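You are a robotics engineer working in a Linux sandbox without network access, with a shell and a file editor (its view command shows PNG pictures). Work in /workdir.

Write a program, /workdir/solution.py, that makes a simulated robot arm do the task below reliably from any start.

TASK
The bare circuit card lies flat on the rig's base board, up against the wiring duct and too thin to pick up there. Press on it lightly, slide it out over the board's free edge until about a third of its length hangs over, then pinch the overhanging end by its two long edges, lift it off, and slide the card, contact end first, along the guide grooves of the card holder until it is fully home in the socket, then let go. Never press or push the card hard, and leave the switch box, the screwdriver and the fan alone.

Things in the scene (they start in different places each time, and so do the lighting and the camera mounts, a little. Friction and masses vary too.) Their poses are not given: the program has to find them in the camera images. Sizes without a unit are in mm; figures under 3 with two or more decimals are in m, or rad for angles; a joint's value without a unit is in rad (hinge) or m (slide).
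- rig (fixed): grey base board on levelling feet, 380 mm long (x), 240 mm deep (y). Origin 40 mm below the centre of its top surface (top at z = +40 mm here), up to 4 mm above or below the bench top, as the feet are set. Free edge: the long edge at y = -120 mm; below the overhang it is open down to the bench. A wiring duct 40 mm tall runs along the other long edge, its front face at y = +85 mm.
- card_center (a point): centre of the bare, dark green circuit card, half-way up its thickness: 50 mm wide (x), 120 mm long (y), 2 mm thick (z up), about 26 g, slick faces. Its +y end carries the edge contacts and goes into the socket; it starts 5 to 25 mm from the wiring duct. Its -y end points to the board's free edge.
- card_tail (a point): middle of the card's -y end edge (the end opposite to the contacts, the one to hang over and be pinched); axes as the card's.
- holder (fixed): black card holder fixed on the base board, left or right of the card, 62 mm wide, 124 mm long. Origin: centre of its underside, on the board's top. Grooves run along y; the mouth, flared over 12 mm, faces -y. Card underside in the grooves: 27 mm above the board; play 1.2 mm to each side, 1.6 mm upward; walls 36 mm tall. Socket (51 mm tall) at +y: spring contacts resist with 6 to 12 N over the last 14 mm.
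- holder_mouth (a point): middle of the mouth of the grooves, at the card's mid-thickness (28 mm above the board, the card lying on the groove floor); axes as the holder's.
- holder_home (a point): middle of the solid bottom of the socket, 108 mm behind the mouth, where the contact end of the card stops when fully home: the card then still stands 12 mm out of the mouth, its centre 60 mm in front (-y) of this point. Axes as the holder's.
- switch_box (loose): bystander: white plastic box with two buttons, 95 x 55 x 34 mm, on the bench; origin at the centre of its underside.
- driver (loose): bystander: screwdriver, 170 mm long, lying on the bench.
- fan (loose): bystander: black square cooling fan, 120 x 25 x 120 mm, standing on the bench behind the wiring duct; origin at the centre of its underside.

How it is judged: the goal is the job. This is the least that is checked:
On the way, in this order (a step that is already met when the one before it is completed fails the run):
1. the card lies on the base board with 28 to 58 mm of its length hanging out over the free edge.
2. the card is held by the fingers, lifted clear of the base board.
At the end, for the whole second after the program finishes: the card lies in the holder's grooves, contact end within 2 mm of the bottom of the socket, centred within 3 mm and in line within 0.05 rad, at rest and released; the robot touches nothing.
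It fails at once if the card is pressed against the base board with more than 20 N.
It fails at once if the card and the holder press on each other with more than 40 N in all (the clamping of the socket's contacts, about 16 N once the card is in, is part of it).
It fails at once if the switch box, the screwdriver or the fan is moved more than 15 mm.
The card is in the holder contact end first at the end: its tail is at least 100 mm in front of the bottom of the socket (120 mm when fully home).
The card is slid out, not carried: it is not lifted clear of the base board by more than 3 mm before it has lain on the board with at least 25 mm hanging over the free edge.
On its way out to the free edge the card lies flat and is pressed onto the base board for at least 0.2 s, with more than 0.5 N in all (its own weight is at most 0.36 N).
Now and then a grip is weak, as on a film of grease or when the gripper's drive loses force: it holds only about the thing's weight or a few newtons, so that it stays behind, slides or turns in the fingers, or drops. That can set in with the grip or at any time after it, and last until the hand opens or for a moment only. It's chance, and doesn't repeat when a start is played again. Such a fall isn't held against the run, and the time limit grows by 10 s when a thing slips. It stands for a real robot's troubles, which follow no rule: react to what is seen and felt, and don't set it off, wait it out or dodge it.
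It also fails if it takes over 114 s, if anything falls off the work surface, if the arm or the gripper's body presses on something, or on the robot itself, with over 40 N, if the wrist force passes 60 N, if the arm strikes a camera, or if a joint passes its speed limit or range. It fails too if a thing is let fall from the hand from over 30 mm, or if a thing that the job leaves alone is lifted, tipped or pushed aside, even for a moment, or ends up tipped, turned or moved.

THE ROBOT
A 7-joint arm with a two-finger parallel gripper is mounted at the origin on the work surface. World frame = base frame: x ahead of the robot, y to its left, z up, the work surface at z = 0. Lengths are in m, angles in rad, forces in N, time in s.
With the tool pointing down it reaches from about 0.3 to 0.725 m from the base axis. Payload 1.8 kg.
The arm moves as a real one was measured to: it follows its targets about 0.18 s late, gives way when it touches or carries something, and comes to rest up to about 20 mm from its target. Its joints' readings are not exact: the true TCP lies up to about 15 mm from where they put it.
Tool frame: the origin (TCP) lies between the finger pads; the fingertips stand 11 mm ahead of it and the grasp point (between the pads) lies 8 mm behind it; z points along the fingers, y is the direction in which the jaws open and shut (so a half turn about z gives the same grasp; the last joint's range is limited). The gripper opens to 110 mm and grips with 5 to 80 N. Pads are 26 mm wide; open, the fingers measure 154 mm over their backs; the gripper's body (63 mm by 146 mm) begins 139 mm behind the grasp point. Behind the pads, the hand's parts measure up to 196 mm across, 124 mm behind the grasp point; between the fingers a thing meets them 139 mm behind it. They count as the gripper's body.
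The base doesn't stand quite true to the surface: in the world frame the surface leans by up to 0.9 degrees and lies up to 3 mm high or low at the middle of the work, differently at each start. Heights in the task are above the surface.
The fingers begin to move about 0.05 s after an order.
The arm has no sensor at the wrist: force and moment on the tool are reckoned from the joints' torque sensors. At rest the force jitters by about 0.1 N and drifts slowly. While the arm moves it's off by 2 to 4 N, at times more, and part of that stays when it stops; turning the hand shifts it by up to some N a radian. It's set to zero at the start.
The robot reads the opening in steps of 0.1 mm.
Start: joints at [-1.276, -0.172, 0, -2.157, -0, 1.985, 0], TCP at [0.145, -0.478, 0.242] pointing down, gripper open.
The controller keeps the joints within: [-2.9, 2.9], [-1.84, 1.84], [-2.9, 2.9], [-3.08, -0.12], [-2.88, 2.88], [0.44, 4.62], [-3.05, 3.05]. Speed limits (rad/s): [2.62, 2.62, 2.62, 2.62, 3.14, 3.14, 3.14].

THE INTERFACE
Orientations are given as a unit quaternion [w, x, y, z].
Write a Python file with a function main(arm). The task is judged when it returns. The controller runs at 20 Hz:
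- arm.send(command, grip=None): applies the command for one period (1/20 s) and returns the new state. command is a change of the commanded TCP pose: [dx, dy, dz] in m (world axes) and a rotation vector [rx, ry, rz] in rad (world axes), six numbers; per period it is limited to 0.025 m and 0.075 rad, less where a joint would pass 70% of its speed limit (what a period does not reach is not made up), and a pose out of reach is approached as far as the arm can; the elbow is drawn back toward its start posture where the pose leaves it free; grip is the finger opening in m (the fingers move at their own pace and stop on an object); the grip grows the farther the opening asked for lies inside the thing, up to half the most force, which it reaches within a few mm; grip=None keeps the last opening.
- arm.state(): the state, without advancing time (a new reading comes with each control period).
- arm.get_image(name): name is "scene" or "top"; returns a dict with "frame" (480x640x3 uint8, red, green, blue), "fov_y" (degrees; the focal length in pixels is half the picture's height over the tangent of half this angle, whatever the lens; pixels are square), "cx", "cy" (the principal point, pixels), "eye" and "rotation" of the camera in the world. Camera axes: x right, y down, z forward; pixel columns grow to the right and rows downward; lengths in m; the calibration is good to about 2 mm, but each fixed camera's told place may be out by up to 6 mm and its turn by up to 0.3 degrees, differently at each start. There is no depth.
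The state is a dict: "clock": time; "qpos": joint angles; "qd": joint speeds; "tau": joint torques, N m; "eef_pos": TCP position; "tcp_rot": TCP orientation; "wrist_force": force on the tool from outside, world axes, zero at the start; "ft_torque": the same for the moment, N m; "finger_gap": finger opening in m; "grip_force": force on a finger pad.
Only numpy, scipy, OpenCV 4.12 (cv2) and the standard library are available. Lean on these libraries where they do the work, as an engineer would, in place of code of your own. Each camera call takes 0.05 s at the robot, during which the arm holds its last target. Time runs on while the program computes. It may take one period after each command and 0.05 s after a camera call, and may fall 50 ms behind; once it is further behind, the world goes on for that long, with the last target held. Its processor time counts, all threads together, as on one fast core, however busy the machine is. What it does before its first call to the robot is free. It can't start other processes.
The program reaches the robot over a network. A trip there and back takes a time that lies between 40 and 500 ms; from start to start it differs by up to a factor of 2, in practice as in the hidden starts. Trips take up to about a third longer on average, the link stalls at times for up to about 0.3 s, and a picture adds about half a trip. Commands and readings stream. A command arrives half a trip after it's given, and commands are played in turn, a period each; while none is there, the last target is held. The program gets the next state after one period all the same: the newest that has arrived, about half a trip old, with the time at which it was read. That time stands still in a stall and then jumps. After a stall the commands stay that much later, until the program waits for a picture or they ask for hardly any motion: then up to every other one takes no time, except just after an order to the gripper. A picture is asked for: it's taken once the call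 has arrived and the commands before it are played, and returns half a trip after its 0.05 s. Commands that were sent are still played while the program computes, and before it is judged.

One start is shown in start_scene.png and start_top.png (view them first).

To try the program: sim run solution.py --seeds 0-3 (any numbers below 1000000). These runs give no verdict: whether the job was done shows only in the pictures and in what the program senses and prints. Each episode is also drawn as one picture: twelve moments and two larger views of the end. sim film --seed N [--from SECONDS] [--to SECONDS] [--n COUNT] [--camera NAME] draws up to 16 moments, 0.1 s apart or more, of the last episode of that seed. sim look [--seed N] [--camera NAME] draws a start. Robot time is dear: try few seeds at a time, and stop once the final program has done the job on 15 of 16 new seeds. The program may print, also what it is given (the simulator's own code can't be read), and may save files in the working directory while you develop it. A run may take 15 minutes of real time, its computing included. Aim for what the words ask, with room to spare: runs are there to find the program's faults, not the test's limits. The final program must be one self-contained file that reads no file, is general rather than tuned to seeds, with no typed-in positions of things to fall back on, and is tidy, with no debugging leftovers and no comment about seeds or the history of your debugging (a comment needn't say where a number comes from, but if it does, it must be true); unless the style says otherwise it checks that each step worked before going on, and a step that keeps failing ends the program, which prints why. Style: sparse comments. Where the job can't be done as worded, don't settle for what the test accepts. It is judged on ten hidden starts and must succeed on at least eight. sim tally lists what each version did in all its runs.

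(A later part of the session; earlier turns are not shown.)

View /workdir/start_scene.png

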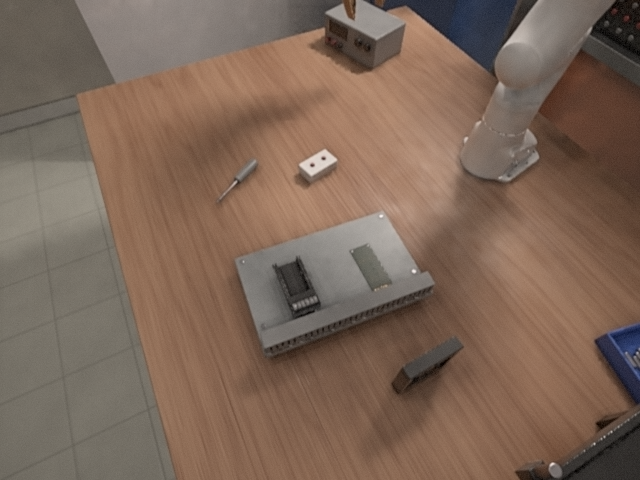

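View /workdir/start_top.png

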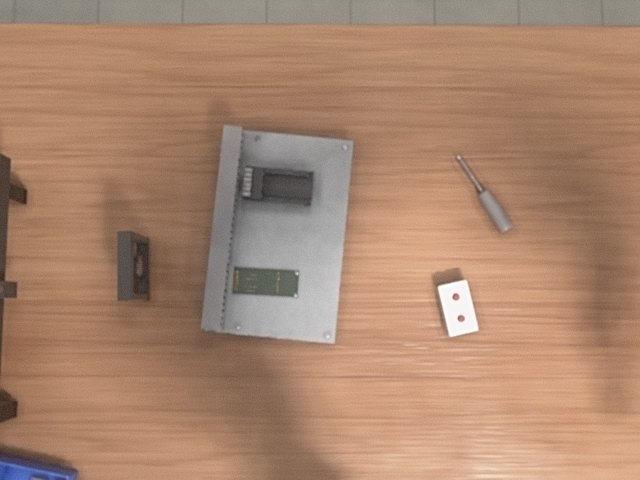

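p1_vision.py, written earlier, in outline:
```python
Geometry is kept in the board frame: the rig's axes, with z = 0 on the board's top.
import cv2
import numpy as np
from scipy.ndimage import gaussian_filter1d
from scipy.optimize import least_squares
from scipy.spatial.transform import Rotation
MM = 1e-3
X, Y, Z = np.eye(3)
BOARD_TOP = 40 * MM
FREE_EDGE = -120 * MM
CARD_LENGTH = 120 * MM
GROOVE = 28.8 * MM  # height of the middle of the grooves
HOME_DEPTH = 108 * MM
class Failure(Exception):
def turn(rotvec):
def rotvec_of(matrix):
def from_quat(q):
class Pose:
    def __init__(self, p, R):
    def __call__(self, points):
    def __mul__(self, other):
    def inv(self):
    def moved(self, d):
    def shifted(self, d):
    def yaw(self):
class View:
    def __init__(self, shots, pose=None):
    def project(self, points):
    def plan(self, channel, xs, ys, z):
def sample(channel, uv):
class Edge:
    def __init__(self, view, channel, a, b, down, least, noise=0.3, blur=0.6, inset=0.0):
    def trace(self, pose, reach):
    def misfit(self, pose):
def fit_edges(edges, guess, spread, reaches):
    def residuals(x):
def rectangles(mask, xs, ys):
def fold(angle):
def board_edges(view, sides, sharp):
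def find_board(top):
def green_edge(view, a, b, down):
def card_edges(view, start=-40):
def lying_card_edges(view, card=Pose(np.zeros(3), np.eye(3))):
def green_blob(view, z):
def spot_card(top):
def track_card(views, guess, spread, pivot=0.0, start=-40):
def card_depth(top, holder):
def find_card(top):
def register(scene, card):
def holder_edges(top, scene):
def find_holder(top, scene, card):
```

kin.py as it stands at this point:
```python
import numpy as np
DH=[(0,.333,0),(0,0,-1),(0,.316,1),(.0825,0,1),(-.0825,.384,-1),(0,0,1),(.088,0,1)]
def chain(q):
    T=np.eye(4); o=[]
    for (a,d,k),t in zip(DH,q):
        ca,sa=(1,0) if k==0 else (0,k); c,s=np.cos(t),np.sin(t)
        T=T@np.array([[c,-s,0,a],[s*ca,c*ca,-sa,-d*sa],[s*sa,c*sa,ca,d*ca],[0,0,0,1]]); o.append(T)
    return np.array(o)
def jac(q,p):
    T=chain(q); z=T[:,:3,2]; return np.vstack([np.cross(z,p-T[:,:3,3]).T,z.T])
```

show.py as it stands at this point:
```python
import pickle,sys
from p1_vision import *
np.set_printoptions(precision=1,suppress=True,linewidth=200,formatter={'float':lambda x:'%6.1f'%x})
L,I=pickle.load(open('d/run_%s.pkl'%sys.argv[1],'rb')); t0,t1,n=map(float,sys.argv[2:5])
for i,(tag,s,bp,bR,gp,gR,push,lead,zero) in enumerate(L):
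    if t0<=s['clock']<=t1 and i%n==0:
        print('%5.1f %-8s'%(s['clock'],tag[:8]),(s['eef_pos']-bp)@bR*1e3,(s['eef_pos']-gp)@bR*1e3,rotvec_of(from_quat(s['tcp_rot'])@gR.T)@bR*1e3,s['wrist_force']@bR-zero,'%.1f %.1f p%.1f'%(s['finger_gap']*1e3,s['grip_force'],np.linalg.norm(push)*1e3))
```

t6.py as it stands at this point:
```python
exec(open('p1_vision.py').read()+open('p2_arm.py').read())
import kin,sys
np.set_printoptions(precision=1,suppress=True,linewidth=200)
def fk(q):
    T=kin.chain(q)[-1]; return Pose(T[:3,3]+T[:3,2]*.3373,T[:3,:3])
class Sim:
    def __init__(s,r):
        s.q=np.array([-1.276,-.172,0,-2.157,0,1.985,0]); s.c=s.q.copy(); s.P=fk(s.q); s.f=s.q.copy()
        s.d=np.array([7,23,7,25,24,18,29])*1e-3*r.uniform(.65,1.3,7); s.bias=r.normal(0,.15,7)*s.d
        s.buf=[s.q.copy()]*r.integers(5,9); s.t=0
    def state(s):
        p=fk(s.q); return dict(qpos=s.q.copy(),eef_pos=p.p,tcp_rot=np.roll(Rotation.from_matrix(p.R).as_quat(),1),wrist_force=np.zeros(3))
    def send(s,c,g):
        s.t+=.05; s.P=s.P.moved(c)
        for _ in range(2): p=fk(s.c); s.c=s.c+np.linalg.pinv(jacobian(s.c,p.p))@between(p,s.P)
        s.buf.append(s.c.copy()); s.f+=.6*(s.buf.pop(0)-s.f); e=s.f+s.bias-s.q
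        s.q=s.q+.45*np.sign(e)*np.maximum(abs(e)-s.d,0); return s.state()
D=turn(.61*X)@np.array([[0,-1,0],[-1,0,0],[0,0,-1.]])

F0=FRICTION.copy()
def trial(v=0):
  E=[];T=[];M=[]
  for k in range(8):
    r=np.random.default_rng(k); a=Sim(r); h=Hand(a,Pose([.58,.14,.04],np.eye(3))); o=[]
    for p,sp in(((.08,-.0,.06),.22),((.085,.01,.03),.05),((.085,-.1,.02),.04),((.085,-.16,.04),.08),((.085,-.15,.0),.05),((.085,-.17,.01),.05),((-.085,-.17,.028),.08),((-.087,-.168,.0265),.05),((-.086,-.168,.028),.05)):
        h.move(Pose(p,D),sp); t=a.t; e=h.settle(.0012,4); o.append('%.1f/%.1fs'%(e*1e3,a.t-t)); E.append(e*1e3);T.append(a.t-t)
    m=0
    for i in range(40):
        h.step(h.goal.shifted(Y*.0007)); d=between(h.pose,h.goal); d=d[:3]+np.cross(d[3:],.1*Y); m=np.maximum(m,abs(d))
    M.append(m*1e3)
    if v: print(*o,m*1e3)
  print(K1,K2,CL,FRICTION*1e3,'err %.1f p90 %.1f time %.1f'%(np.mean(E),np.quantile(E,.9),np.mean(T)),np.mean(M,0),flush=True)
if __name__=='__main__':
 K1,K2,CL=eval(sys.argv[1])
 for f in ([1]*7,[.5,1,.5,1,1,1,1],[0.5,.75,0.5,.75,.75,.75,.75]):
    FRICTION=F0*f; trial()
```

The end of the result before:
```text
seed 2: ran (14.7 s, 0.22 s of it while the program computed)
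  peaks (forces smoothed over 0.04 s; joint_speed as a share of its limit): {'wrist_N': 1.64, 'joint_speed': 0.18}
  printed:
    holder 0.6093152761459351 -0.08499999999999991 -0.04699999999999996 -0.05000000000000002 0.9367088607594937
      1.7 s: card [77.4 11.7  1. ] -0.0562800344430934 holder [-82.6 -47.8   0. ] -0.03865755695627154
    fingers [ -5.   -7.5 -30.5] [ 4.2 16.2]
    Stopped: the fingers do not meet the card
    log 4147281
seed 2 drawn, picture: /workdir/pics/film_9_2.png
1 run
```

```bash
cd /workdir; python3 show.py 4147281 0 15 6; cat > ims.py <<'E'
import pickle,sys
from p1_vision import *
L,I=pickle.load(open('d/run_%s.pkl'%sys.argv[1],'rb')); t0,t1=map(float,sys.argv[2:4]); o=[];last=None
for n,im,s in I:
    if t0<=s['clock']<=t1 and (last is None or last[0]!=n or s['clock']-last[1]>2):
        u=View([im]).project(s['eef_pos']+[0,.04,0]).astype(int); u=np.clip(u,75,[565,405])
        z=cv2.resize(im['frame'][u[1]-75:u[1]+75,u[0]-75:u[0]+75,::-1],None,fx=3,fy=3,interpolation=cv2.INTER_CUBIC)
        cv2.putText(z,'%.1f'%s['clock'],(5,20),0,.7,(0,255,255),2); o.append(z); last=(n,s['clock'])
while len(o)%4: o.append(0*o[0])
cv2.imwrite('z.png',np.vstack([np.hstack(o[i:i+4]) for i in range(0,len(o),4)]))
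E
python3 ims.py 4147281 3 20
```

View /workdir/z.png

```text
  1.8 approach [-355.2 -649.3  197.7] [  -0.2   -0.3    0.0] [  -0.2   -0.0    0.2] [  -0.0   -0.1    0.2] 110.5 0.0 p0.0
  2.1 approach [-355.2 -649.3  197.6] [  -8.1  -12.4    2.1] [ -11.3   -2.0    8.5] [  -0.1   -0.2    0.3] 81.4 0.0 p0.0
  2.4 approach [-348.6 -639.2  191.6] [ -20.9  -32.0    1.1] [ -24.4   -0.7   27.6] [  -1.0   -1.1    1.1] 20.3 0.0 p0.0
  2.7 approach [-328.6 -611.5  185.6] [ -30.8  -49.9    2.9] [ -32.5  -11.6   36.4] [  -0.4   -1.9    0.6] 20.0 0.0 p0.0
  3.0 approach [-300.0 -568.9  179.5] [ -40.9  -66.4    6.9] [ -47.7  -15.2   48.6] [   0.5   -1.5   -1.7] 20.0 0.0 p0.0
  3.3 approach [-262.9 -511.5  170.1] [ -49.2  -78.3    9.3] [ -59.7  -16.9   58.6] [   1.0   -2.0    0.2] 20.0 0.0 p0.0
  3.6 approach [-220.0 -443.0  158.9] [ -55.7  -85.3   10.9] [ -69.5  -17.2   65.0] [   1.2   -2.2    1.9] 20.0 0.0 p0.0
  3.9 approach [-179.7 -366.8  150.9] [ -66.2  -86.8   16.2] [ -79.4  -14.4   69.6] [  -0.1   -1.4    1.2] 20.0 0.0 p0.0
  4.2 approach [-134.1 -291.9  131.1] [ -70.1  -87.5    9.3] [ -81.4  -10.2   68.4] [  -1.3   -2.2   -0.3] 20.0 0.0 p0.0
  4.5 approach [ -72.5 -223.3  125.5] [ -53.8  -88.1   15.5] [ -93.4  -31.7   57.4] [   1.6   -0.3    0.5] 20.0 0.0 p0.0
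  4.8 approach [ -29.3 -152.4  113.8] [ -49.2  -76.3   13.8] [ -83.6  -28.5   50.7] [   2.0   -1.2   -1.3] 20.0 0.0 p0.0
  5.1 approach [   8.7  -91.5  102.3] [ -41.2  -61.0   10.2] [ -67.1  -21.5   39.7] [   0.1   -1.3   -0.9] 20.0 0.0 p0.0
  5.4 approach [  41.1  -39.8   92.7] [ -28.2  -39.1    5.6] [ -44.9  -12.6   24.2] [  -1.8   -0.9    0.4] 20.0 0.0 p0.0
  5.7 approach [  63.2   -4.3   86.1] [ -14.1  -15.7    1.1] [ -20.7   -4.2    8.7] [  -0.3   -1.5    0.2] 20.0 0.0 p0.0
  6.0 approach [  74.9   14.9   82.8] [  -2.5    3.3   -2.2] [   0.7    2.5   -3.1] [  -0.8   -1.3    0.8] 20.0 0.0 p0.0
  6.3 approach [  78.2   13.9   81.7] [   0.8    2.3   -3.3] [   2.7    4.0  -11.3] [   0.1   -0.9    0.2] 20.0 0.0 p0.0
  6.6 approach [  85.8    1.3   85.3] [   8.4  -10.4    0.3] [  -6.2   -4.8  -24.3] [  -0.6   -2.2   -1.3] 20.0 0.0 p0.0
  6.9 approach [  87.7    8.6   98.5] [  10.2   -3.1   13.5] [ -10.1  -34.1    9.9] [   1.3   -1.1    0.4] 20.0 0.0 p0.0
  7.2 approach [  64.7   15.0   76.9] [ -12.7    3.3   -8.1] [  -7.7   18.3   25.3] [  -1.3   -0.6    0.2] 20.0 0.0 p0.0
  8.2 slide_ou [  70.5    2.2   45.7] [  -5.0  -14.7    5.2] [   3.4   17.0   -0.5] [  -1.3   -1.5   -1.5] 20.0 0.0 p0.0
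  8.5 slide_ou [  66.9   10.0   42.4] [ -11.5  -19.6   15.9] [   3.1   21.0    7.0] [  -0.9   -2.6   -1.0] 20.0 0.0 p0.0
  8.8 slide_ou [  71.9   27.8   26.6] [  -6.5   -1.8    0.1] [  -3.3    7.0    5.5] [   0.7   -2.1   -1.0] 20.0 0.0 p0.0
  9.1 slide_ou [  74.1   27.7   24.8] [  -4.3   -1.9   -1.7] [  -2.8    6.4    2.2] [   0.7   -2.2   -1.1] 20.0 0.0 p0.0
  9.4 slide_ou [  75.7   26.8   25.5] [  -2.8   -2.8   -1.0] [  -2.6    4.7   -0.9] [   0.4   -2.3   -1.3] 20.0 0.0 p0.0
  9.7 slide_ou [  76.2   27.5   25.8] [  -2.3   -2.1   -0.7] [  -2.6    4.1   -1.4] [   0.3   -2.5   -1.0] 20.0 0.0 p0.0
 10.0 slide_ou [  76.8   28.1   26.2] [  -1.6   -1.6   -0.3] [  -2.5    3.1   -1.9] [   0.0   -2.5   -1.1] 20.0 0.0 p0.0
 10.3 slide_ou [  77.4   28.5   26.4] [  -1.0   -1.1    1.9] [  -2.3    2.5   -2.4] [   0.0    0.0   -0.1] 20.0 0.0 p0.0
 10.6 slide_ou [  77.5   28.9   25.6] [  -0.9   -0.7    4.1] [  -1.8    3.7   -3.1] [   0.2   -0.2   -0.1] 20.0 0.0 p0.0
 10.9 slide_ou [  77.2   30.2   23.6] [  -1.3    0.6    5.1] [  -1.0    3.2    2.9] [   0.5   -0.5   -0.1] 20.0 0.0 p0.0
 11.2 slide_ou [  76.5   30.3   20.2] [  -1.9    0.6    4.7] [  -0.7    5.1    5.5] [   0.7   -0.4    1.2] 20.0 0.0 p0.0
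 11.5 slide_ou [  63.7   31.5   -0.3] [ -14.7    1.9  -12.8] [  -0.6   40.0   11.3] [  -0.5   -0.3    0.1] 20.0 0.0 p0.0
 11.8 slide_ou [  68.4   29.2   -1.0] [ -10.0   -0.4  -10.5] [  -4.2   26.3    8.5] [  -0.2    0.9   -0.7] 20.0 0.0 p0.0
 12.1 slide_ou [  91.4   28.6   24.2] [  12.9   -1.1   17.7] [  -1.8  -27.5   -0.6] [   0.8    1.1    0.6] 20.0 0.0 p0.0
 12.4 slide_ou [  84.6   29.4   16.8] [   6.2   -0.2   13.3] [  -0.9  -12.0   -0.4] [   0.7    0.7    1.3] 20.0 0.0 p0.0
 12.7 slide_ou [  71.0   30.4   -3.5] [  -7.4    0.8   -4.0] [   0.8   22.2    4.8] [   0.0    0.1    0.7] 20.0 0.0 p0.0
 13.0 slide_ou [  76.6   29.2   -2.3] [  -1.9   -0.4    0.2] [  -0.6    7.3    0.2] [  -0.6    0.8   -0.5] 20.0 0.0 p0.0
```

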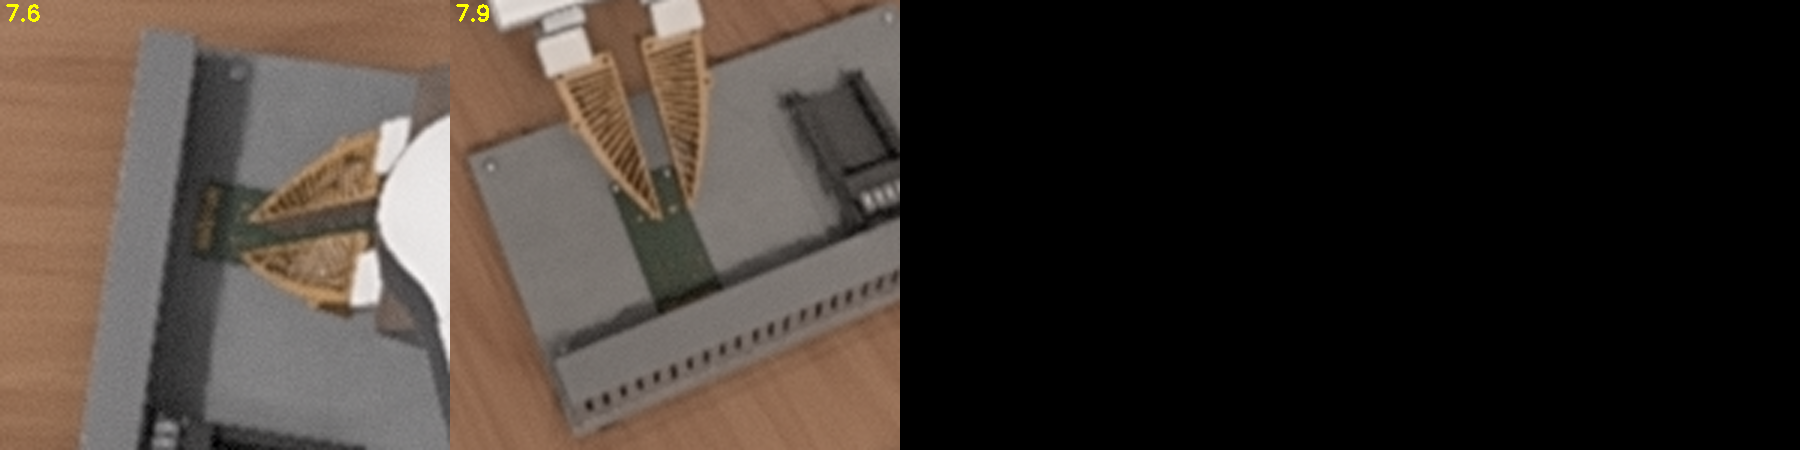

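```bash
cd /workdir; cat > showj.py <<'E'
import pickle,sys
exec(open('p1_vision.py').read()+open('p2_arm.py').read())
np.set_printoptions(precision=1,suppress=True,linewidth=220,formatter={'float':lambda x:'%5.1f'%x})
L,I=pickle.load(open('d/run_%s.pkl'%sys.argv[1],'rb')); t0,t1,n=map(float,sys.argv[2:5]); q0=None
for i,(tag,s,bp,bR,gp,gR,push,lead,zero) in enumerate(L):
    if t0<=s['clock']<=t1 and i%n==0:
        if q0 is None: q0=s['qpos']
        Ji=np.linalg.pinv(jacobian(s['qpos'],s['eef_pos']))
        e=Ji@between(Pose(s['eef_pos'],from_quat(s['tcp_rot'])),Pose(gp,gR))
        print('%5.2f'%s['clock'],'lead',lead*1e3,'err',e*1e3,'q',(s['qpos']-q0)*1e3)
E
python3 showj.py 4147281 5.8 7.4 1; python3 showj.py 4147281 10.2 12.6 1
```

```text
 5.83 lead [  5.0  20.0   5.4  21.3  21.0  14.5  25.0] err [  4.6  20.9   0.6  28.0  -2.1  -4.8   8.2] q [  0.0   0.0   0.0   0.0   0.0   0.0   0.0]
 5.88 lead [  4.0  20.0   4.8  21.6  21.0  13.0  25.0] err [  1.1  12.8  -1.0  20.4  -3.6  -7.0   3.6] q [  4.9   7.9  -0.0   7.8   2.1   1.9   4.2]
 5.93 lead [  3.0  19.7   1.8  21.8  20.2   5.0  25.0] err [ -1.2   7.1  -2.0  14.9  -4.6  -8.4   0.5] q [  8.6  13.4  -0.5  13.3   3.8   2.9   7.0]
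 5.98 lead [  0.0  19.3  -1.2  22.1  19.3  -3.0  25.0] err [ -3.0   2.5  -2.7  10.4  -5.3  -9.1  -1.9] q [ 12.0  17.8  -1.7  17.9   5.3   3.3   8.9]
 6.03 lead [ -3.0  18.9  -4.2  22.3   8.8 -11.0  25.0] err [ -4.0  -0.5  -3.1   7.5  -5.7  -9.5  -3.4] q [ 14.6  20.5  -3.1  20.9   6.5   3.4   9.9]
 6.08 lead [ -6.0  18.4  -6.0  22.5  -1.7 -16.0  25.0] err [ -4.7  -3.0  -3.3   5.0  -6.0  -9.9  -4.5] q [ 17.4  22.8  -5.1  23.5   7.9   3.3  10.4]
 6.12 lead [ -6.0   8.4  -6.0  22.7 -12.2 -16.0  25.0] err [ -4.9  -4.6  -3.2   3.5  -6.3 -10.3  -5.2] q [ 19.6  24.1  -7.4  25.1   9.2   3.4  10.5]
 6.18 lead [ -6.0  -1.6  -6.0  22.8 -21.0 -16.0  25.0] err [ -4.6  -5.4  -2.8   2.6  -6.6 -10.8  -5.8] q [ 21.6  24.6 -10.4  26.1  10.6   3.3  10.5]
 6.23 lead [ -6.0 -11.6  -6.0  22.9 -21.0 -16.0  25.0] err [ -4.0  -5.6  -1.9   2.5  -6.4 -11.2  -6.3] q [ 22.7  24.5 -13.1  26.3  11.3   3.3  10.6]
 6.28 lead [ -6.0 -20.0  -6.0  23.0 -21.0 -16.0  12.5] err [ -3.2  -5.7  -0.9   2.6  -6.0 -11.4  -6.7] q [ 23.2  24.6 -15.6  26.3  11.5   3.4  10.6]
 6.33 lead [ -6.0 -20.0  -6.0  23.1 -21.0 -16.4   0.0] err [ -1.6  -6.0   1.3   2.7  -4.8 -11.2  -7.4] q [ 23.8  24.5 -20.3  26.3  11.5   2.7  10.6]
 6.38 lead [ -6.1 -20.0  -5.9  23.2 -21.0 -16.8 -12.5] err [ -0.0  -6.3   3.1   2.7  -3.8  -9.9  -8.0] q [ 24.3  24.5 -24.3  26.4  11.5   1.0  10.6]
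 6.42 lead [ -6.1 -20.0  -2.9  23.2 -21.0 -17.2 -25.0] err [  1.9  -6.7   5.3   1.9  -2.6  -8.3  -8.8] q [ 24.8  24.6 -29.3  27.1  11.5  -1.1  10.6]
 6.47 lead [ -3.1 -20.0   0.1  23.3 -21.0 -17.5 -25.0] err [  3.2  -7.0   7.2  -0.5  -0.9  -7.6  -9.5] q [ 25.7  24.5 -33.6  29.6  10.9  -2.3  10.6]
 6.53 lead [ -0.1 -20.3   1.0  23.2 -21.0 -17.8 -25.0] err [  3.8  -6.7   8.8  -5.4   1.6  -7.6 -10.1] q [ 27.1  23.9 -37.5  34.5   9.5  -2.8  10.6]
 6.58 lead [  0.0 -20.5   1.0  12.7 -21.0 -18.1 -25.0] err [  3.8  -4.9   9.4 -10.0   3.7  -7.8 -10.5] q [ 28.4  21.9 -39.6  39.2   8.1  -2.9  10.6]
 6.62 lead [  0.0 -20.7   1.0   2.2 -21.0 -18.4 -25.0] err [  3.6  -2.5   9.3 -13.5   5.4  -7.4 -10.2] q [ 29.7  19.2 -40.7  42.7   6.9  -3.5  10.0]
 6.67 lead [  0.0 -20.8   1.0  -8.3 -10.5 -18.7 -25.4] err [  3.5   1.0   8.4 -16.6   7.0  -6.5  -7.1] q [ 31.4  15.3 -41.7  45.7   6.2  -4.9   6.5]
 6.73 lead [  0.0 -10.8   1.0 -18.8   0.0 -19.0 -25.7] err [  3.7   5.1   6.5 -18.4   8.1  -4.8  -0.1] q [ 33.5  10.8 -42.3  47.6   6.1  -7.1  -1.0]
 6.78 lead [  0.0  -0.8   1.0 -21.0  10.5 -19.0 -25.7] err [  3.4   7.6   4.9 -18.7   8.8  -3.5   4.1] q [ 35.5   7.9 -42.6  48.0   6.1  -8.8  -5.5]
 6.83 lead [  0.0   9.2   1.2 -21.0  12.9 -19.0 -25.7] err [  1.9  10.2   2.7 -18.7   9.9  -1.7   7.3] q [ 39.4   5.1 -42.9  48.0   6.1 -11.0  -9.3]
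 6.88 lead [  0.1  11.8   1.3 -21.0  12.9 -19.0 -13.2] err [ -0.0  10.9   1.0 -18.6  11.1   0.5   7.2] q [ 43.6   4.2 -43.7  48.0   6.1 -13.6  -9.9]
 6.93 lead [  0.1  11.8   1.3 -21.0  12.9 -19.0  -0.7] err [ -1.9  10.7  -0.4 -17.5  12.4   3.5   6.4] q [ 48.3   4.2 -45.3  47.2   6.1 -17.1  -9.9]
 6.98 lead [ -2.0  11.8   0.0 -21.4  12.9 -19.0  11.8] err [ -3.4  10.6  -1.5 -13.9  13.6   6.4   5.7] q [ 52.2   4.2 -47.0  43.8   6.1 -20.4  -9.9]
 7.03 lead [ -2.0  11.8   0.0 -21.8  12.9 -11.0  15.0] err [ -4.3  10.4  -2.0  -7.0  14.4   8.9   5.1] q [ 54.8   4.4 -48.4  37.2   6.1 -23.2  -9.9]
 7.08 lead [ -2.0  11.8   0.0 -22.1  13.3  -3.0  15.0] err [ -4.9   8.9  -2.0   1.7  14.8  10.3   4.7] q [ 56.5   6.0 -49.7  28.7   6.2 -25.0  -9.9]
 7.13 lead [ -2.0  12.2   0.0 -11.6  13.7   1.0  15.0] err [ -5.2   4.8  -1.7   9.6  14.3  10.4   4.3] q [ 57.7   9.8 -51.2  20.8   7.3 -25.4  -9.9]
 7.17 lead [ -2.0  12.4   0.0  -1.1  14.1   1.0  15.0] err [ -5.3  -0.3  -1.2  14.6  13.3  10.0   3.9] q [ 58.9  14.5 -52.9  15.7   9.0 -25.4  -9.9]
 7.23 lead [ -2.0  12.3   0.0   9.4  14.5   1.0  15.0] err [ -4.9  -8.4  -0.3  18.6  11.4   9.4   3.2] q [ 60.6  21.8 -56.2  11.4  12.1 -25.4  -9.9]
10.24 lead [  1.9  14.1   1.6  22.9  14.5   2.4  15.0] err [  0.1   5.0   1.5   3.8   1.9   2.1  -4.4] q [  0.0   0.0   0.0   0.0   0.0   0.0   0.0]
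10.29 lead [  1.9  14.3   1.6  23.1  14.5   2.4  15.0] err [  0.0   5.6   1.6   3.4   2.1   2.8  -5.1] q [  0.6   0.2  -0.5   0.3   0.3  -0.0   0.0]
10.33 lead [  1.9  14.4   1.7  23.2  14.5   2.4  15.0] err [ -0.0   6.3   1.6   3.1   2.3   3.5  -5.9] q [  1.0   0.3  -0.9   0.5   0.5  -0.0   0.0]
10.39 lead [  1.9  14.5   1.8  23.4  14.5   2.4   2.5] err [ -0.1   6.9   1.6   2.6   2.5   4.2  -6.6] q [  1.7   0.4  -1.5   0.9   0.8  -0.0   0.0]
10.43 lead [  1.9  14.6   1.8  23.5  14.5   2.4 -10.0] err [ -0.1   7.5   1.7   2.3   2.8   4.9  -7.3] q [  2.1   0.6  -1.9   1.1   1.0  -0.0  -0.0]
10.49 lead [  1.9  14.7   1.9  23.7  14.5   2.4 -22.5] err [ -0.2   8.0   1.7   2.0   3.0   5.6  -8.1] q [  2.7   0.8  -2.4   1.4   1.3  -0.0   0.0]
10.53 lead [  1.8  14.8   1.9  23.8  14.5   2.4 -22.6] err [ -0.2   8.5   1.7   1.7   3.1   6.3  -8.8] q [  3.1   1.1  -2.8   1.5   1.6  -0.0   0.0]
10.59 lead [  1.8  14.9   2.0  23.9  14.5   2.4 -22.6] err [ -0.3   8.7   1.8   1.4   3.2   7.0  -9.6] q [  3.7   1.6  -3.3   1.7   2.0  -0.0  -0.0]
10.64 lead [  1.7  15.0   2.1  24.0  14.5   2.4 -22.6] err [ -0.4   8.9   1.8   1.2   3.4   7.7 -10.3] q [  4.2   2.3  -3.7   1.9   2.2  -0.0  -0.0]
10.69 lead [  1.6  15.1   2.1  24.2  14.5   2.4 -22.6] err [ -0.5   8.9   1.9   0.8   3.7   8.5 -10.9] q [  4.4   3.0  -3.7   2.1   2.2  -0.0   0.0]
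10.74 lead [  1.5  15.3   2.2  24.3  14.5   2.4 -22.6] err [ -0.6   8.8   1.8   0.3   3.9   9.2 -11.5] q [  4.7   3.9  -3.7   2.5   2.2  -0.0  -0.0]
10.78 lead [  1.4  15.4   2.2  24.5  14.5   2.4 -22.8] err [ -0.7   9.1   1.7  -0.1   4.2  10.0 -11.3] q [  4.9   4.5  -3.7   2.9   2.2  -0.0  -0.9]
10.84 lead [  1.2  15.6   2.2  24.6  14.5   2.4 -23.1] err [ -0.7   8.6   1.3  -0.8   4.7  10.7  -9.5] q [  5.4   5.7  -3.8   3.5   2.2  -0.0  -3.4]
10.89 lead [  1.1  15.8   2.3  24.8  14.5   2.4 -23.1] err [ -0.7   8.6   1.0  -1.3   5.1  11.4  -8.9] q [  5.7   6.6  -3.7   3.9   2.2  -0.0  -4.7]
10.93 lead [  0.9  15.9   2.3  14.3  14.5   2.4 -23.1] err [ -0.7   8.7   0.9  -1.7   5.4  12.2  -8.6] q [  5.9   7.3  -3.7   4.2   2.2  -0.0  -5.6]
10.97 lead [  0.8  16.0   2.3   3.8  14.5   2.7 -23.1] err [ -0.7   8.7   0.9  -2.1   5.6  12.9  -8.5] q [  6.0   8.1  -3.7   4.5   2.2   0.0  -6.3]
11.04 lead [  0.7  16.1   2.3  -6.7  14.5   2.9 -23.1] err [ -0.6   8.4   0.8  -2.4   5.9  13.7  -8.1] q [  6.1   9.3  -3.8   4.8   2.2   0.1  -7.3]
11.09 lead [  0.7  16.2   2.4 -17.2  14.5   3.2 -23.1] err [ -0.6   8.2   0.8  -2.7   6.1  14.1  -7.9] q [  6.1  10.3  -3.8   5.0   2.2   0.3  -8.1]
11.14 lead [  0.6  16.2   2.4 -19.9  14.5   3.5 -23.1] err [ -0.5   8.1   0.9  -2.9   6.4  14.4  -7.7] q [  6.1  11.2  -3.8   5.1   2.2   0.8  -8.9]
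11.19 lead [  0.5  16.3   2.5 -19.9  14.5   3.8 -23.1] err [ -0.5   7.9   1.0  -3.1   6.6  14.8  -7.7] q [  6.1  12.3  -3.8   5.2   2.2   1.3  -9.6]
11.23 lead [  0.5  16.4   2.5 -19.9  14.5   4.2 -23.1] err [ -0.6   7.4   1.1  -3.1   6.9  15.5  -8.3] q [  6.3  13.5  -4.0   5.1   2.2   1.3  -9.6]
11.29 lead [  0.4  16.4   2.5 -19.9  14.7   4.5 -23.1] err [ -0.9   5.1   1.4  -3.1   7.3  16.2  -9.0] q [  7.0  16.7  -4.6   5.1   2.2   1.3  -9.6]
11.34 lead [ -1.4  16.1   2.6 -20.0  14.9   4.9 -23.1] err [ -1.3   1.8   1.6  -2.4   7.7  16.9  -9.7] q [  7.9  20.7  -5.3   4.3   2.2   1.3  -9.6]
11.39 lead [ -1.4  15.4   2.6 -20.0  15.1   5.3 -23.1] err [ -1.9  -1.9   2.0   0.1   8.2  17.5 -10.4] q [  8.9  25.2  -6.0   1.8   2.2   1.3  -9.6]
11.44 lead [ -1.4   5.4   2.7 -19.9  15.4   5.7 -23.1] err [ -2.5  -6.0   2.3   3.4   8.6  18.1 -10.5] q [  9.8  29.9  -6.7  -1.7   2.2   1.3 -10.2]
11.48 lead [ -1.4  -4.6   2.7  -9.4  15.7   6.1 -23.1] err [ -2.8  -9.2   2.4   5.8   9.1  18.7 -10.2] q [ 10.5  33.7  -7.2  -4.3   2.2   1.3 -11.3]
11.54 lead [ -1.4 -12.1   2.8   1.1  16.0   6.5 -23.1] err [ -3.2 -13.5   2.7   8.0   9.7  19.3  -9.3] q [ 11.3  38.5  -7.8  -6.8   2.2   1.3 -12.9]
11.59 lead [ -1.4 -12.1   2.9  11.6  16.3   6.9 -23.1] err [ -3.3 -16.2   2.9   8.7  10.1  19.8  -9.0] q [ 11.7  41.7  -8.2  -7.7   2.2   1.5 -13.9]
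11.64 lead [ -1.4 -12.1   3.0  22.1  16.6   7.3 -23.1] err [ -3.4 -17.6   3.2   8.7  10.4  20.0  -9.1] q [ 11.8  43.9  -8.6  -7.9   2.2   2.0 -14.5]
11.69 lead [ -1.4 -12.1   3.1  23.8  17.0   7.7 -23.1] err [ -3.2 -17.8   3.6   8.7  10.7  20.0  -9.3] q [ 11.8  44.9  -9.1  -7.9   2.2   2.7 -14.9]
11.74 lead [ -1.5 -12.1   3.3  23.8  17.3   8.1 -23.1] err [ -3.0 -16.6   3.9   8.7  10.8  19.0  -8.8] q [ 11.8  44.7  -9.5  -7.9   2.4   4.6 -16.0]
11.79 lead [ -1.7 -12.1   3.4  23.8  17.7   8.5 -23.1] err [ -2.8 -14.1   3.8   8.5  10.4  15.1  -7.1] q [ 11.9  43.3  -9.5  -7.6   3.2   9.3 -18.5]
11.84 lead [ -1.8 -12.5   3.6  23.8  18.1   8.9 -23.1] err [ -2.6 -10.3   3.6   6.5   9.7  10.7  -5.1] q [ 11.9  40.7  -9.5  -5.4   4.2  14.5 -21.2]
11.89 lead [ -1.9 -12.9   3.6  24.2  18.4   8.9 -23.1] err [ -2.2  -5.6   3.3   1.9   9.1   7.6  -4.2] q [ 11.9  37.2  -9.5  -0.5   5.1  18.5 -22.7]
11.94 lead [ -2.0 -13.3   3.8  24.4  18.7   8.9 -23.1] err [ -1.8  -0.9   3.0  -5.1   8.8   6.2  -4.6] q [ 11.9  33.4  -9.5   6.6   5.8  20.6 -23.1]
11.99 lead [ -2.1 -13.6   3.9  13.9  19.0   8.9 -23.1] err [ -1.4   3.3   2.6 -13.0   8.6   6.3  -5.4] q [ 11.9  29.9  -9.5  14.3   6.5  21.2 -23.0]
12.03 lead [ -2.2  -3.6   3.9   3.4  19.2   8.9 -23.1] err [ -1.0   6.4   2.3 -18.6   8.5   7.0  -6.1] q [ 11.9  27.3  -9.5  19.6   7.2  21.2 -23.1]
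12.09 lead [ -2.2   3.6   4.0  -7.1  19.5   8.9 -23.1] err [ -0.6   9.6   1.9 -24.0   8.2   7.7  -6.9] q [ 12.0  24.5  -9.5  24.4   8.0  21.1 -23.1]
12.13 lead [ -2.3   3.6   4.1 -10.6  19.8   8.9 -23.1] err [ -0.4  11.4   1.8 -26.1   8.1   8.4  -7.6] q [ 12.0  23.3  -9.5  26.3   8.6  21.2 -23.1]
12.19 lead [ -2.3   3.6   4.1 -10.6  20.0   8.9 -23.1] err [ -0.3  12.5   1.7 -27.3   7.9   9.1  -8.3] q [ 12.0  22.9  -9.5  27.3   9.1  21.2 -23.0]
12.23 lead [ -2.3   3.6   4.1 -10.6  20.2   8.9 -23.1] err [ -0.2  13.3   1.7 -27.4   7.9   9.8  -8.8] q [ 12.0  22.9  -9.5  27.3   9.3  21.3 -23.2]
12.29 lead [ -2.3   3.6   4.1 -10.6  20.5   8.9 -23.1] err [ -0.2  14.1   1.7 -27.2   8.0  10.5  -9.4] q [ 12.1  22.9  -9.5  27.0   9.6  21.3 -23.2]
12.34 lead [ -2.4   3.6   4.2 -10.6  20.7   8.9 -23.1] err [ -0.2  14.6   1.6 -24.7   7.6  11.2 -10.1] q [ 12.4  23.4  -9.6  24.7  10.3  21.3 -23.2]
12.38 lead [ -2.4   3.6   4.2 -11.0  21.0   8.9 -23.1] err [ -0.3  14.6   1.6 -20.0   7.2  12.0 -10.8] q [ 12.8  24.6  -9.9  20.2  11.1  21.3 -23.2]
12.43 lead [ -2.4   3.9   4.2 -11.4  21.2   9.1 -23.1] err [ -0.5  13.5   1.7 -13.9   6.9  12.7 -11.4] q [ 13.4  26.9 -10.3  14.5  11.6  21.3 -23.2]
12.49 lead [ -2.4   4.2   4.3 -11.8  21.4   9.4 -23.3] err [ -1.0   9.2   1.9  -4.9   6.8  13.4 -11.2] q [ 14.3  32.4 -10.9   5.9  12.1  21.3 -24.0]
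12.54 lead [ -2.5   4.3   4.3 -11.9  21.4   9.7 -23.6] err [ -1.2   5.2   1.9  -0.5   6.7  14.0 -10.4] q [ 14.9  37.3 -11.3   1.6  12.5  21.3 -25.6]
12.59 lead [ -2.5   4.1   4.4 -11.8  21.4  10.0 -23.6] err [ -1.2   1.5   1.9   1.8   6.5  14.6  -9.5] q [ 15.2  41.9 -11.5  -0.7  13.1  21.3 -27.1]
```

```bash
cd /workdir; cat > t7.py <<'E'
import pickle,sys
exec(open('p1_vision.py').read()+open('p2_arm.py').read())
np.set_printoptions(precision=2,suppress=True,linewidth=220,formatter={'float':lambda x:'%5.2f'%x})
L,I,_,_=pickle.load(open('d/ex2.pkl','rb'))
Kq=np.diag([40,30,50,25,35,25,10.]);Kx=np.diag([400,400,400,15,15,15.])
for i in range(84,465,6):
    s=L[i][3];J=jacobian(s['qpos'],s['eef_pos']);Ji=np.linalg.pinv(J)
    Jf=jacobian(s['qpos'],s['eef_pos']-from_quat(s['tcp_rot'])[:,2]*.2303)
    dq=Ji@between(Pose(s['eef_pos'],from_quat(s['tcp_rot'])),Pose(L[i-7][1],L[i-7][2]))
    v=(L[i+1][3]['qpos']-L[i-1][3]['qpos'])*1e4
    print(i,''.join('+' if x>2 else '-' if x<-2 else '.' for x in v),(Kq+J.T@Kx@J)@dq,(Kq+Jf.T@Kx@Jf)@dq)
E
python3 t7.py
```

```text
84 +.-++.. [ 0.26 -0.97  0.56  3.20  1.99  1.00  0.42] [ 0.09 -0.03  0.22  1.74  1.12  0.38  0.42]
90 +.-.... [ 0.28 -1.12  0.62  3.15  2.00  0.82  0.35] [ 0.02 -0.17  0.20  1.75  1.14  0.29  0.35]
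96 ++-.++. [ 0.38 -0.31  0.63  2.53  1.87  1.13  0.27] [ 0.23  0.68  0.34  1.09  1.13  0.48  0.27]
102 ++-.++. [ 0.42  0.63  0.66  1.05  1.50  1.16 -0.04] [ 0.22  1.47  0.39 -0.18  1.10  0.59 -0.04]
108 ++-.++- [ 0.11 -0.17  0.62  1.05  1.39  1.14 -0.43] [-0.10  0.58  0.33 -0.17  1.08  0.65 -0.43]
114 +.-.+.- [-0.17 -1.20  0.51  1.68  1.43  1.12 -0.49] [-0.32 -0.47  0.24  0.38  1.04  0.66 -0.49]
120 +.-.+.- [ 0.09 -1.25  0.80  1.66  1.47  0.96 -0.50] [-0.10 -0.55  0.47  0.42  1.03  0.58 -0.50]
126 ....... [ 0.10 -1.37  0.83  1.73  1.50  0.87 -0.50] [-0.14 -0.66  0.45  0.49  1.04  0.53 -0.50]
132 +.-.... [ 0.02 -1.52  0.76  2.63  1.59  1.10 -0.48] [-0.13 -0.58  0.44  1.14  1.00  0.56 -0.48]
138 +.-+... [-0.07 -1.50  0.67  3.62  1.66  1.35 -0.44] [-0.12 -0.27  0.41  1.87  0.94  0.57 -0.44]
144 ++-+... [ 0.02 -0.87  0.67  3.39  1.52  1.17 -0.36] [-0.10  0.38  0.36  1.78  0.85  0.41 -0.36]
150 ++-+... [ 0.04 -0.90  0.66  3.35  1.39  1.01 -0.30] [-0.08  0.30  0.35  1.87  0.73  0.31 -0.30]
156 ++-+... [ 0.08 -0.86  0.65  3.21  1.22  0.81 -0.24] [-0.05  0.24  0.34  1.90  0.60  0.19 -0.24]
162 ++-+... [ 0.15 -0.87  0.71  2.86  1.14  0.60 -0.21] [-0.03  0.12  0.35  1.72  0.56  0.11 -0.21]
168 +.-.... [ 0.15 -0.91  0.74  2.87  1.17  0.58 -0.22] [-0.05  0.08  0.35  1.71  0.58  0.10 -0.22]
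174 +.-.... [ 0.28 -0.87  0.91  2.07  1.20  0.31 -0.25] [-0.08 -0.07  0.39  1.12  0.69  0.04 -0.25]
180 +.-.... [ 0.45 -0.82  1.15  0.89  1.22 -0.09 -0.29] [-0.12 -0.30  0.43  0.23  0.85 -0.03 -0.29]
186 +.--+.. [ 0.57 -1.01  1.37  0.06  1.30 -0.37 -0.35] [-0.17 -0.71  0.49 -0.41  1.01 -0.06 -0.35]
192 +.--+.- [ 0.48 -1.82  1.38  0.12  1.35 -0.32 -0.48] [-0.22 -1.63  0.53 -0.38  1.04  0.06 -0.48]
198 +---+.- [ 0.42 -2.41  1.35  0.03  1.35 -0.31 -0.51] [-0.23 -2.36  0.55 -0.44  1.05  0.14 -0.51]
204 +---+.. [ 0.37 -2.36  1.27  0.31  1.38 -0.17 -0.50] [-0.22 -2.22  0.52 -0.27  1.04  0.18 -0.50]
210 +.-.+.- [ 0.38 -2.31  1.28  0.30  1.37 -0.19 -0.50] [-0.22 -2.16  0.51 -0.27  1.04  0.16 -0.50]
216 +...+.. [ 0.54 -2.31  1.40  0.35  1.42 -0.11 -0.46] [ 0.01 -2.17  0.70 -0.26  1.04  0.23 -0.46]
222 +...+.. [ 0.26 -2.35  1.02  0.49  1.40  0.21 -0.36] [-0.11 -2.18  0.50 -0.24  1.06  0.40 -0.36]
228 +...+.. [ 0.16 -2.36  0.84  0.60  1.41  0.48 -0.27] [-0.06 -2.17  0.47 -0.22  1.06  0.55 -0.27]
234 +...++. [ 0.13 -2.32  0.74  0.61  1.42  0.62 -0.18] [ 0.01 -2.13  0.47 -0.24  1.07  0.64 -0.18]
240 +..-++. [ 0.11 -2.27  0.67  0.59  1.43  0.62 -0.08] [ 0.00 -2.09  0.43 -0.25  1.08  0.63 -0.08]
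246 +.-.... [-0.13 -2.29  0.41  0.63  1.39  0.66 -0.04] [-0.22 -2.09  0.19 -0.23  1.08  0.64 -0.04]
252 +.-.+.. [ 0.06 -2.30  0.62  0.61  1.42  0.58 -0.06] [-0.07 -2.11  0.36 -0.23  1.08  0.60 -0.06]
258 ..-.... [-0.12 -2.34  0.46  0.56  1.31  0.47 -0.14] [-0.32 -2.16  0.14 -0.21  1.03  0.53 -0.14]
264 ..-.... [-0.00 -2.35  0.65  0.40  1.20  0.14 -0.27] [-0.35 -2.22  0.18 -0.21  0.93  0.34 -0.27]
270 ..-.... [-0.04 -2.32  0.66  0.25  1.06 -0.12 -0.39] [-0.52 -2.23  0.07 -0.22  0.84  0.18 -0.39]
276 ..-...- [-0.03 -2.27  0.72  0.07  0.92 -0.41 -0.51] [-0.65 -2.22 -0.01 -0.25  0.75  0.01 -0.51]
282 ..-...- [-0.07 -2.24  0.70 -0.08  0.83 -0.67 -0.53] [-0.82 -2.22 -0.15 -0.27  0.69 -0.15 -0.53]
288 ....... [ 0.09 -2.22  0.89 -0.15  0.84 -0.84 -0.53] [-0.72 -2.22 -0.04 -0.27  0.68 -0.24 -0.53]
294 ....... [ 0.10 -2.21  0.89 -0.16  0.84 -0.84 -0.53] [-0.72 -2.21 -0.03 -0.28  0.68 -0.24 -0.53]
300 .-..... [ 0.15 -2.44  0.95 -0.12  0.80 -1.07 -0.47] [-0.72 -2.50 -0.05 -0.13  0.63 -0.37 -0.47]
306 .-...-. [ 0.24 -2.65  1.01 -0.12  0.73 -1.42 -0.37] [-0.72 -2.79 -0.08  0.04  0.54 -0.57 -0.37]
312 .--..-. [ 0.18 -2.67  0.86 -0.12  0.63 -1.45 -0.26] [-0.72 -2.87 -0.17  0.12  0.45 -0.60 -0.26]
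318 .--..-. [ 0.17 -2.58  0.74 -0.15  0.52 -1.45 -0.16] [-0.65 -2.84 -0.21  0.16  0.36 -0.60 -0.16]
324 .--..-. [ 0.15 -2.52  0.62 -0.14  0.42 -1.44 -0.06] [-0.59 -2.83 -0.23  0.23  0.27 -0.60 -0.06]
330 .--..-. [ 0.17 -1.85  0.52 -0.54  0.30 -1.34  0.00] [-0.50 -2.19 -0.23 -0.11  0.23 -0.56  0.00]
336 ....... [ 0.24 -1.73  0.57 -0.61  0.29 -1.33 -0.00] [-0.43 -2.08 -0.17 -0.16  0.23 -0.55 -0.00]
342 ..--... [ 0.26 -1.05  0.56 -1.01  0.27 -1.19 -0.04] [-0.40 -1.37 -0.15 -0.58  0.29 -0.48 -0.04]
348 ...-... [ 0.15 -0.73  0.45 -0.62  0.40 -0.66 -0.15] [-0.37 -0.83 -0.11 -0.51  0.39 -0.24 -0.15]
354 ...-... [ 0.05 -0.22  0.34 -0.49  0.49 -0.21 -0.23] [-0.37 -0.14 -0.09 -0.63  0.49 -0.03 -0.23]
360 ...-... [-0.10  0.16  0.19 -0.17  0.61  0.32 -0.33] [-0.38  0.45 -0.09 -0.61  0.60  0.22 -0.33]
366 .+..... [-0.24  0.34  0.05  0.11  0.71  0.79 -0.43] [-0.39  0.80 -0.08 -0.61  0.69  0.46 -0.43]
372 .+...+. [-0.31 -0.44  0.08  0.79  0.88  1.00 -0.51] [-0.37  0.10 -0.01 -0.14  0.73  0.59 -0.51]
378 ....... [-0.31 -0.60  0.10  0.91  0.90  1.00 -0.51] [-0.37 -0.05  0.01 -0.05  0.73  0.59 -0.51]
384 ++...+. [ 0.12 -0.54  0.54  1.75  1.10  1.16 -0.46] [ 0.19  0.22  0.53  0.58  0.71  0.60 -0.46]
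390 ++++.+. [ 0.76 -0.52  1.14  4.49  1.58  1.70 -0.08] [ 1.21  0.94  1.37  2.64  0.63  0.61 -0.08]
396 ++++.++ [ 0.38 -0.17  0.28  4.33  0.96  1.71  0.46] [ 1.18  1.05  0.86  2.80  0.17  0.54  0.46]
402 ++++-.+ [ 0.10 -0.24 -0.34  4.11  0.36  1.71  0.50] [ 1.16  0.71  0.53  2.86 -0.27  0.52  0.50]
408 ++++-.+ [-0.03 -0.57 -0.44  3.24  0.24  1.32  0.47] [ 0.85  0.09  0.26  2.30 -0.24  0.41  0.47]
414 ..++-.+ [-0.10 -0.77 -0.43  2.62  0.24  1.06  0.44] [ 0.64 -0.29  0.14  1.87 -0.15  0.36  0.44]
420 ..+.-++ [-0.68 -0.85 -0.89  2.76  0.34  1.27  0.42] [-0.01 -0.21 -0.35  1.83  0.00  0.45  0.42]
426 .+..-+. [-0.67 -0.85 -0.88  2.75  0.34  1.26  0.42] [-0.01 -0.21 -0.34  1.83  0.01  0.45  0.42]
432 -++.-+. [-0.70 -0.60 -0.89  2.57  0.33  1.25  0.38] [-0.09  0.05 -0.39  1.66  0.04  0.44  0.38]
438 -++.-+. [-0.67 -0.74 -0.81  2.64  0.35  1.24  0.33] [-0.08 -0.07 -0.34  1.71  0.04  0.44  0.33]
444 -++.-+. [-0.66 -0.67 -0.78  2.59  0.33  1.24  0.28] [-0.09  0.01 -0.32  1.65  0.04  0.44  0.28]
450 -++.-+. [-0.66 -0.70 -0.74  2.60  0.33  1.24  0.23] [-0.11 -0.01 -0.30  1.65  0.03  0.44  0.23]
456 -++.-+. [-0.65 -0.69 -0.69  2.59  0.32  1.24  0.17] [-0.12  0.01 -0.28  1.63  0.03  0.44  0.17]
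462 -++.-+. [-0.64 -0.72 -0.64  2.60  0.32  1.23  0.12] [-0.14 -0.00 -0.25  1.63  0.03  0.44  0.12]
```

```bash
cd /workdir; cat > model.py <<'E'
exec(open('p1_vision.py').read()+open('p2_arm.py').read())
import kin
Q0=np.array([-1.276,-.172,0,-2.157,0,1.985,0])
def fk(q):
    T=kin.chain(q)[-1]; return Pose(T[:3,3]+T[:3,2]*.3373,T[:3,:3])
def ik(c,P,k):
    p=fk(c); J=jacobian(c,p.p); Ji=np.linalg.pinv(J); c=c+Ji@between(p,P)+k*(np.eye(7)-Ji@J)@(Q0-c)
    p=fk(c); return c+Ji@between(p,P)
def dyn(A,b,f,v):
    A=A.tolist(); v=list(v); b=b.tolist()
    for _ in range(12):
        for j in range(7):
            a=A[j]; r=b[j]-(a[0]*v[0]+a[1]*v[1]+a[2]*v[2]+a[3]*v[3]+a[4]*v[4]+a[5]*v[5]+a[6]*v[6])+a[j]*v[j]
            v[j]=(r-f[j] if r>f[j] else r+f[j] if r<-f[j] else 0)/a[j]
    return np.array(v)
E
cat > t8.py <<'E'
from model import *
import pickle
np.set_printoptions(precision=3,suppress=True,linewidth=220)
L,I,_,_=pickle.load(open('d/ex2.pkl','rb')); L=L[:462]
q=np.array([l[3]['qpos'] for l in L]); off=between(Pose(I[1][3]['eef_pos'],from_quat(I[1][3]['tcp_rot'])),fk(Q0)); print(off)
best=None
for k in (.005,.01,.02,.03,.05,.1):
    c=Q0;C=[]
    for l in L: c=ik(c,Pose(l[1],l[2]).moved(off),k); C.append(c)
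    C=np.array(C); e=np.sqrt(((C[:-8]-q[8:])**2).mean(0)); print(k,e)
    if best is None or e.sum()<best[0]: best=(e.sum(),C)
C=best[1]
Jt=[jacobian(x,fk(x).p) for x in q]; Jf=[jacobian(x,fk(x)([0,0,-.2303])) for x in q]
def sim(x):
    Kq,f,b,(kt,kr,tau,dl)=np.exp(x[:7]),x[7:14],x[14:21],x[21:]
    Cd=np.array([np.interp(np.arange(len(C))-dl,np.arange(len(C)),c) for c in C.T]).T
    s=q[84].copy();v=np.zeros(7);o=[]
    for i in range(85,len(C)):
        K=np.diag(Kq)+Jf[i].T@(np.repeat([kt*400,kr*15],3)[:,None]*Jf[i])
        v=dyn(K*(1+tau),K@(Cd[i]-s)+b,f,v); s=s+v; o.append(s)
    return np.array(o)
x0=np.r_[np.log([40,30,50,25,35,25,10]),[.6,1.3,.6,1.1,.55,.6,.46],[0,1.2,0,-.7,-.5,0,0],1,1,1.5,6.2]
def res(x):
    d=sim(x)-q[85:]; return np.r_[(np.einsum('nij,nj->ni',np.array(Jt[85:]),d)*[1,1,1,.3,.3,.3]).ravel()*1e3,d.ravel()*50,(x-x0)*1]
print(np.std(res(x0)))
r=least_squares(res,x0,diff_step=None,x_scale=1,max_nfev=15); x=r.x; print(np.std(r.fun),np.exp(x[:7]),x[7:14],x[14:21],x[21:],sep='\n'); print(np.std(sim(x)-q[85:],0))
E
OMP_NUM_THREADS=1 python3 t8.py
```

```text
[ 0.001 -0.002  0.002 -0.004 -0.001 -0.   ]
0.005 [0.318 0.033 0.333 0.024 0.111 0.056 0.069]
0.01 [0.301 0.031 0.315 0.023 0.104 0.053 0.065]
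0.02 [0.291 0.03  0.304 0.023 0.099 0.051 0.062]
0.03 [0.287 0.029 0.3   0.023 0.098 0.051 0.061]
0.05 [0.284 0.028 0.297 0.023 0.096 0.05  0.06 ]
0.1 [0.282 0.028 0.295 0.023 0.095 0.05  0.059]
7.085696675465389
1.1357955466579182
[ 0.742 14.367 27.96  29.354  0.013 86.204  0.164]
[2.067 2.128 0.589 1.813 0.134 1.736 0.19 ]
[ 2.499 -2.497 -8.242  1.993  0.117 -3.465 -0.137]
[2.919 0.912 3.767 4.881]
[0.02  0.005 0.022 0.005 0.012 0.007 0.007]
```

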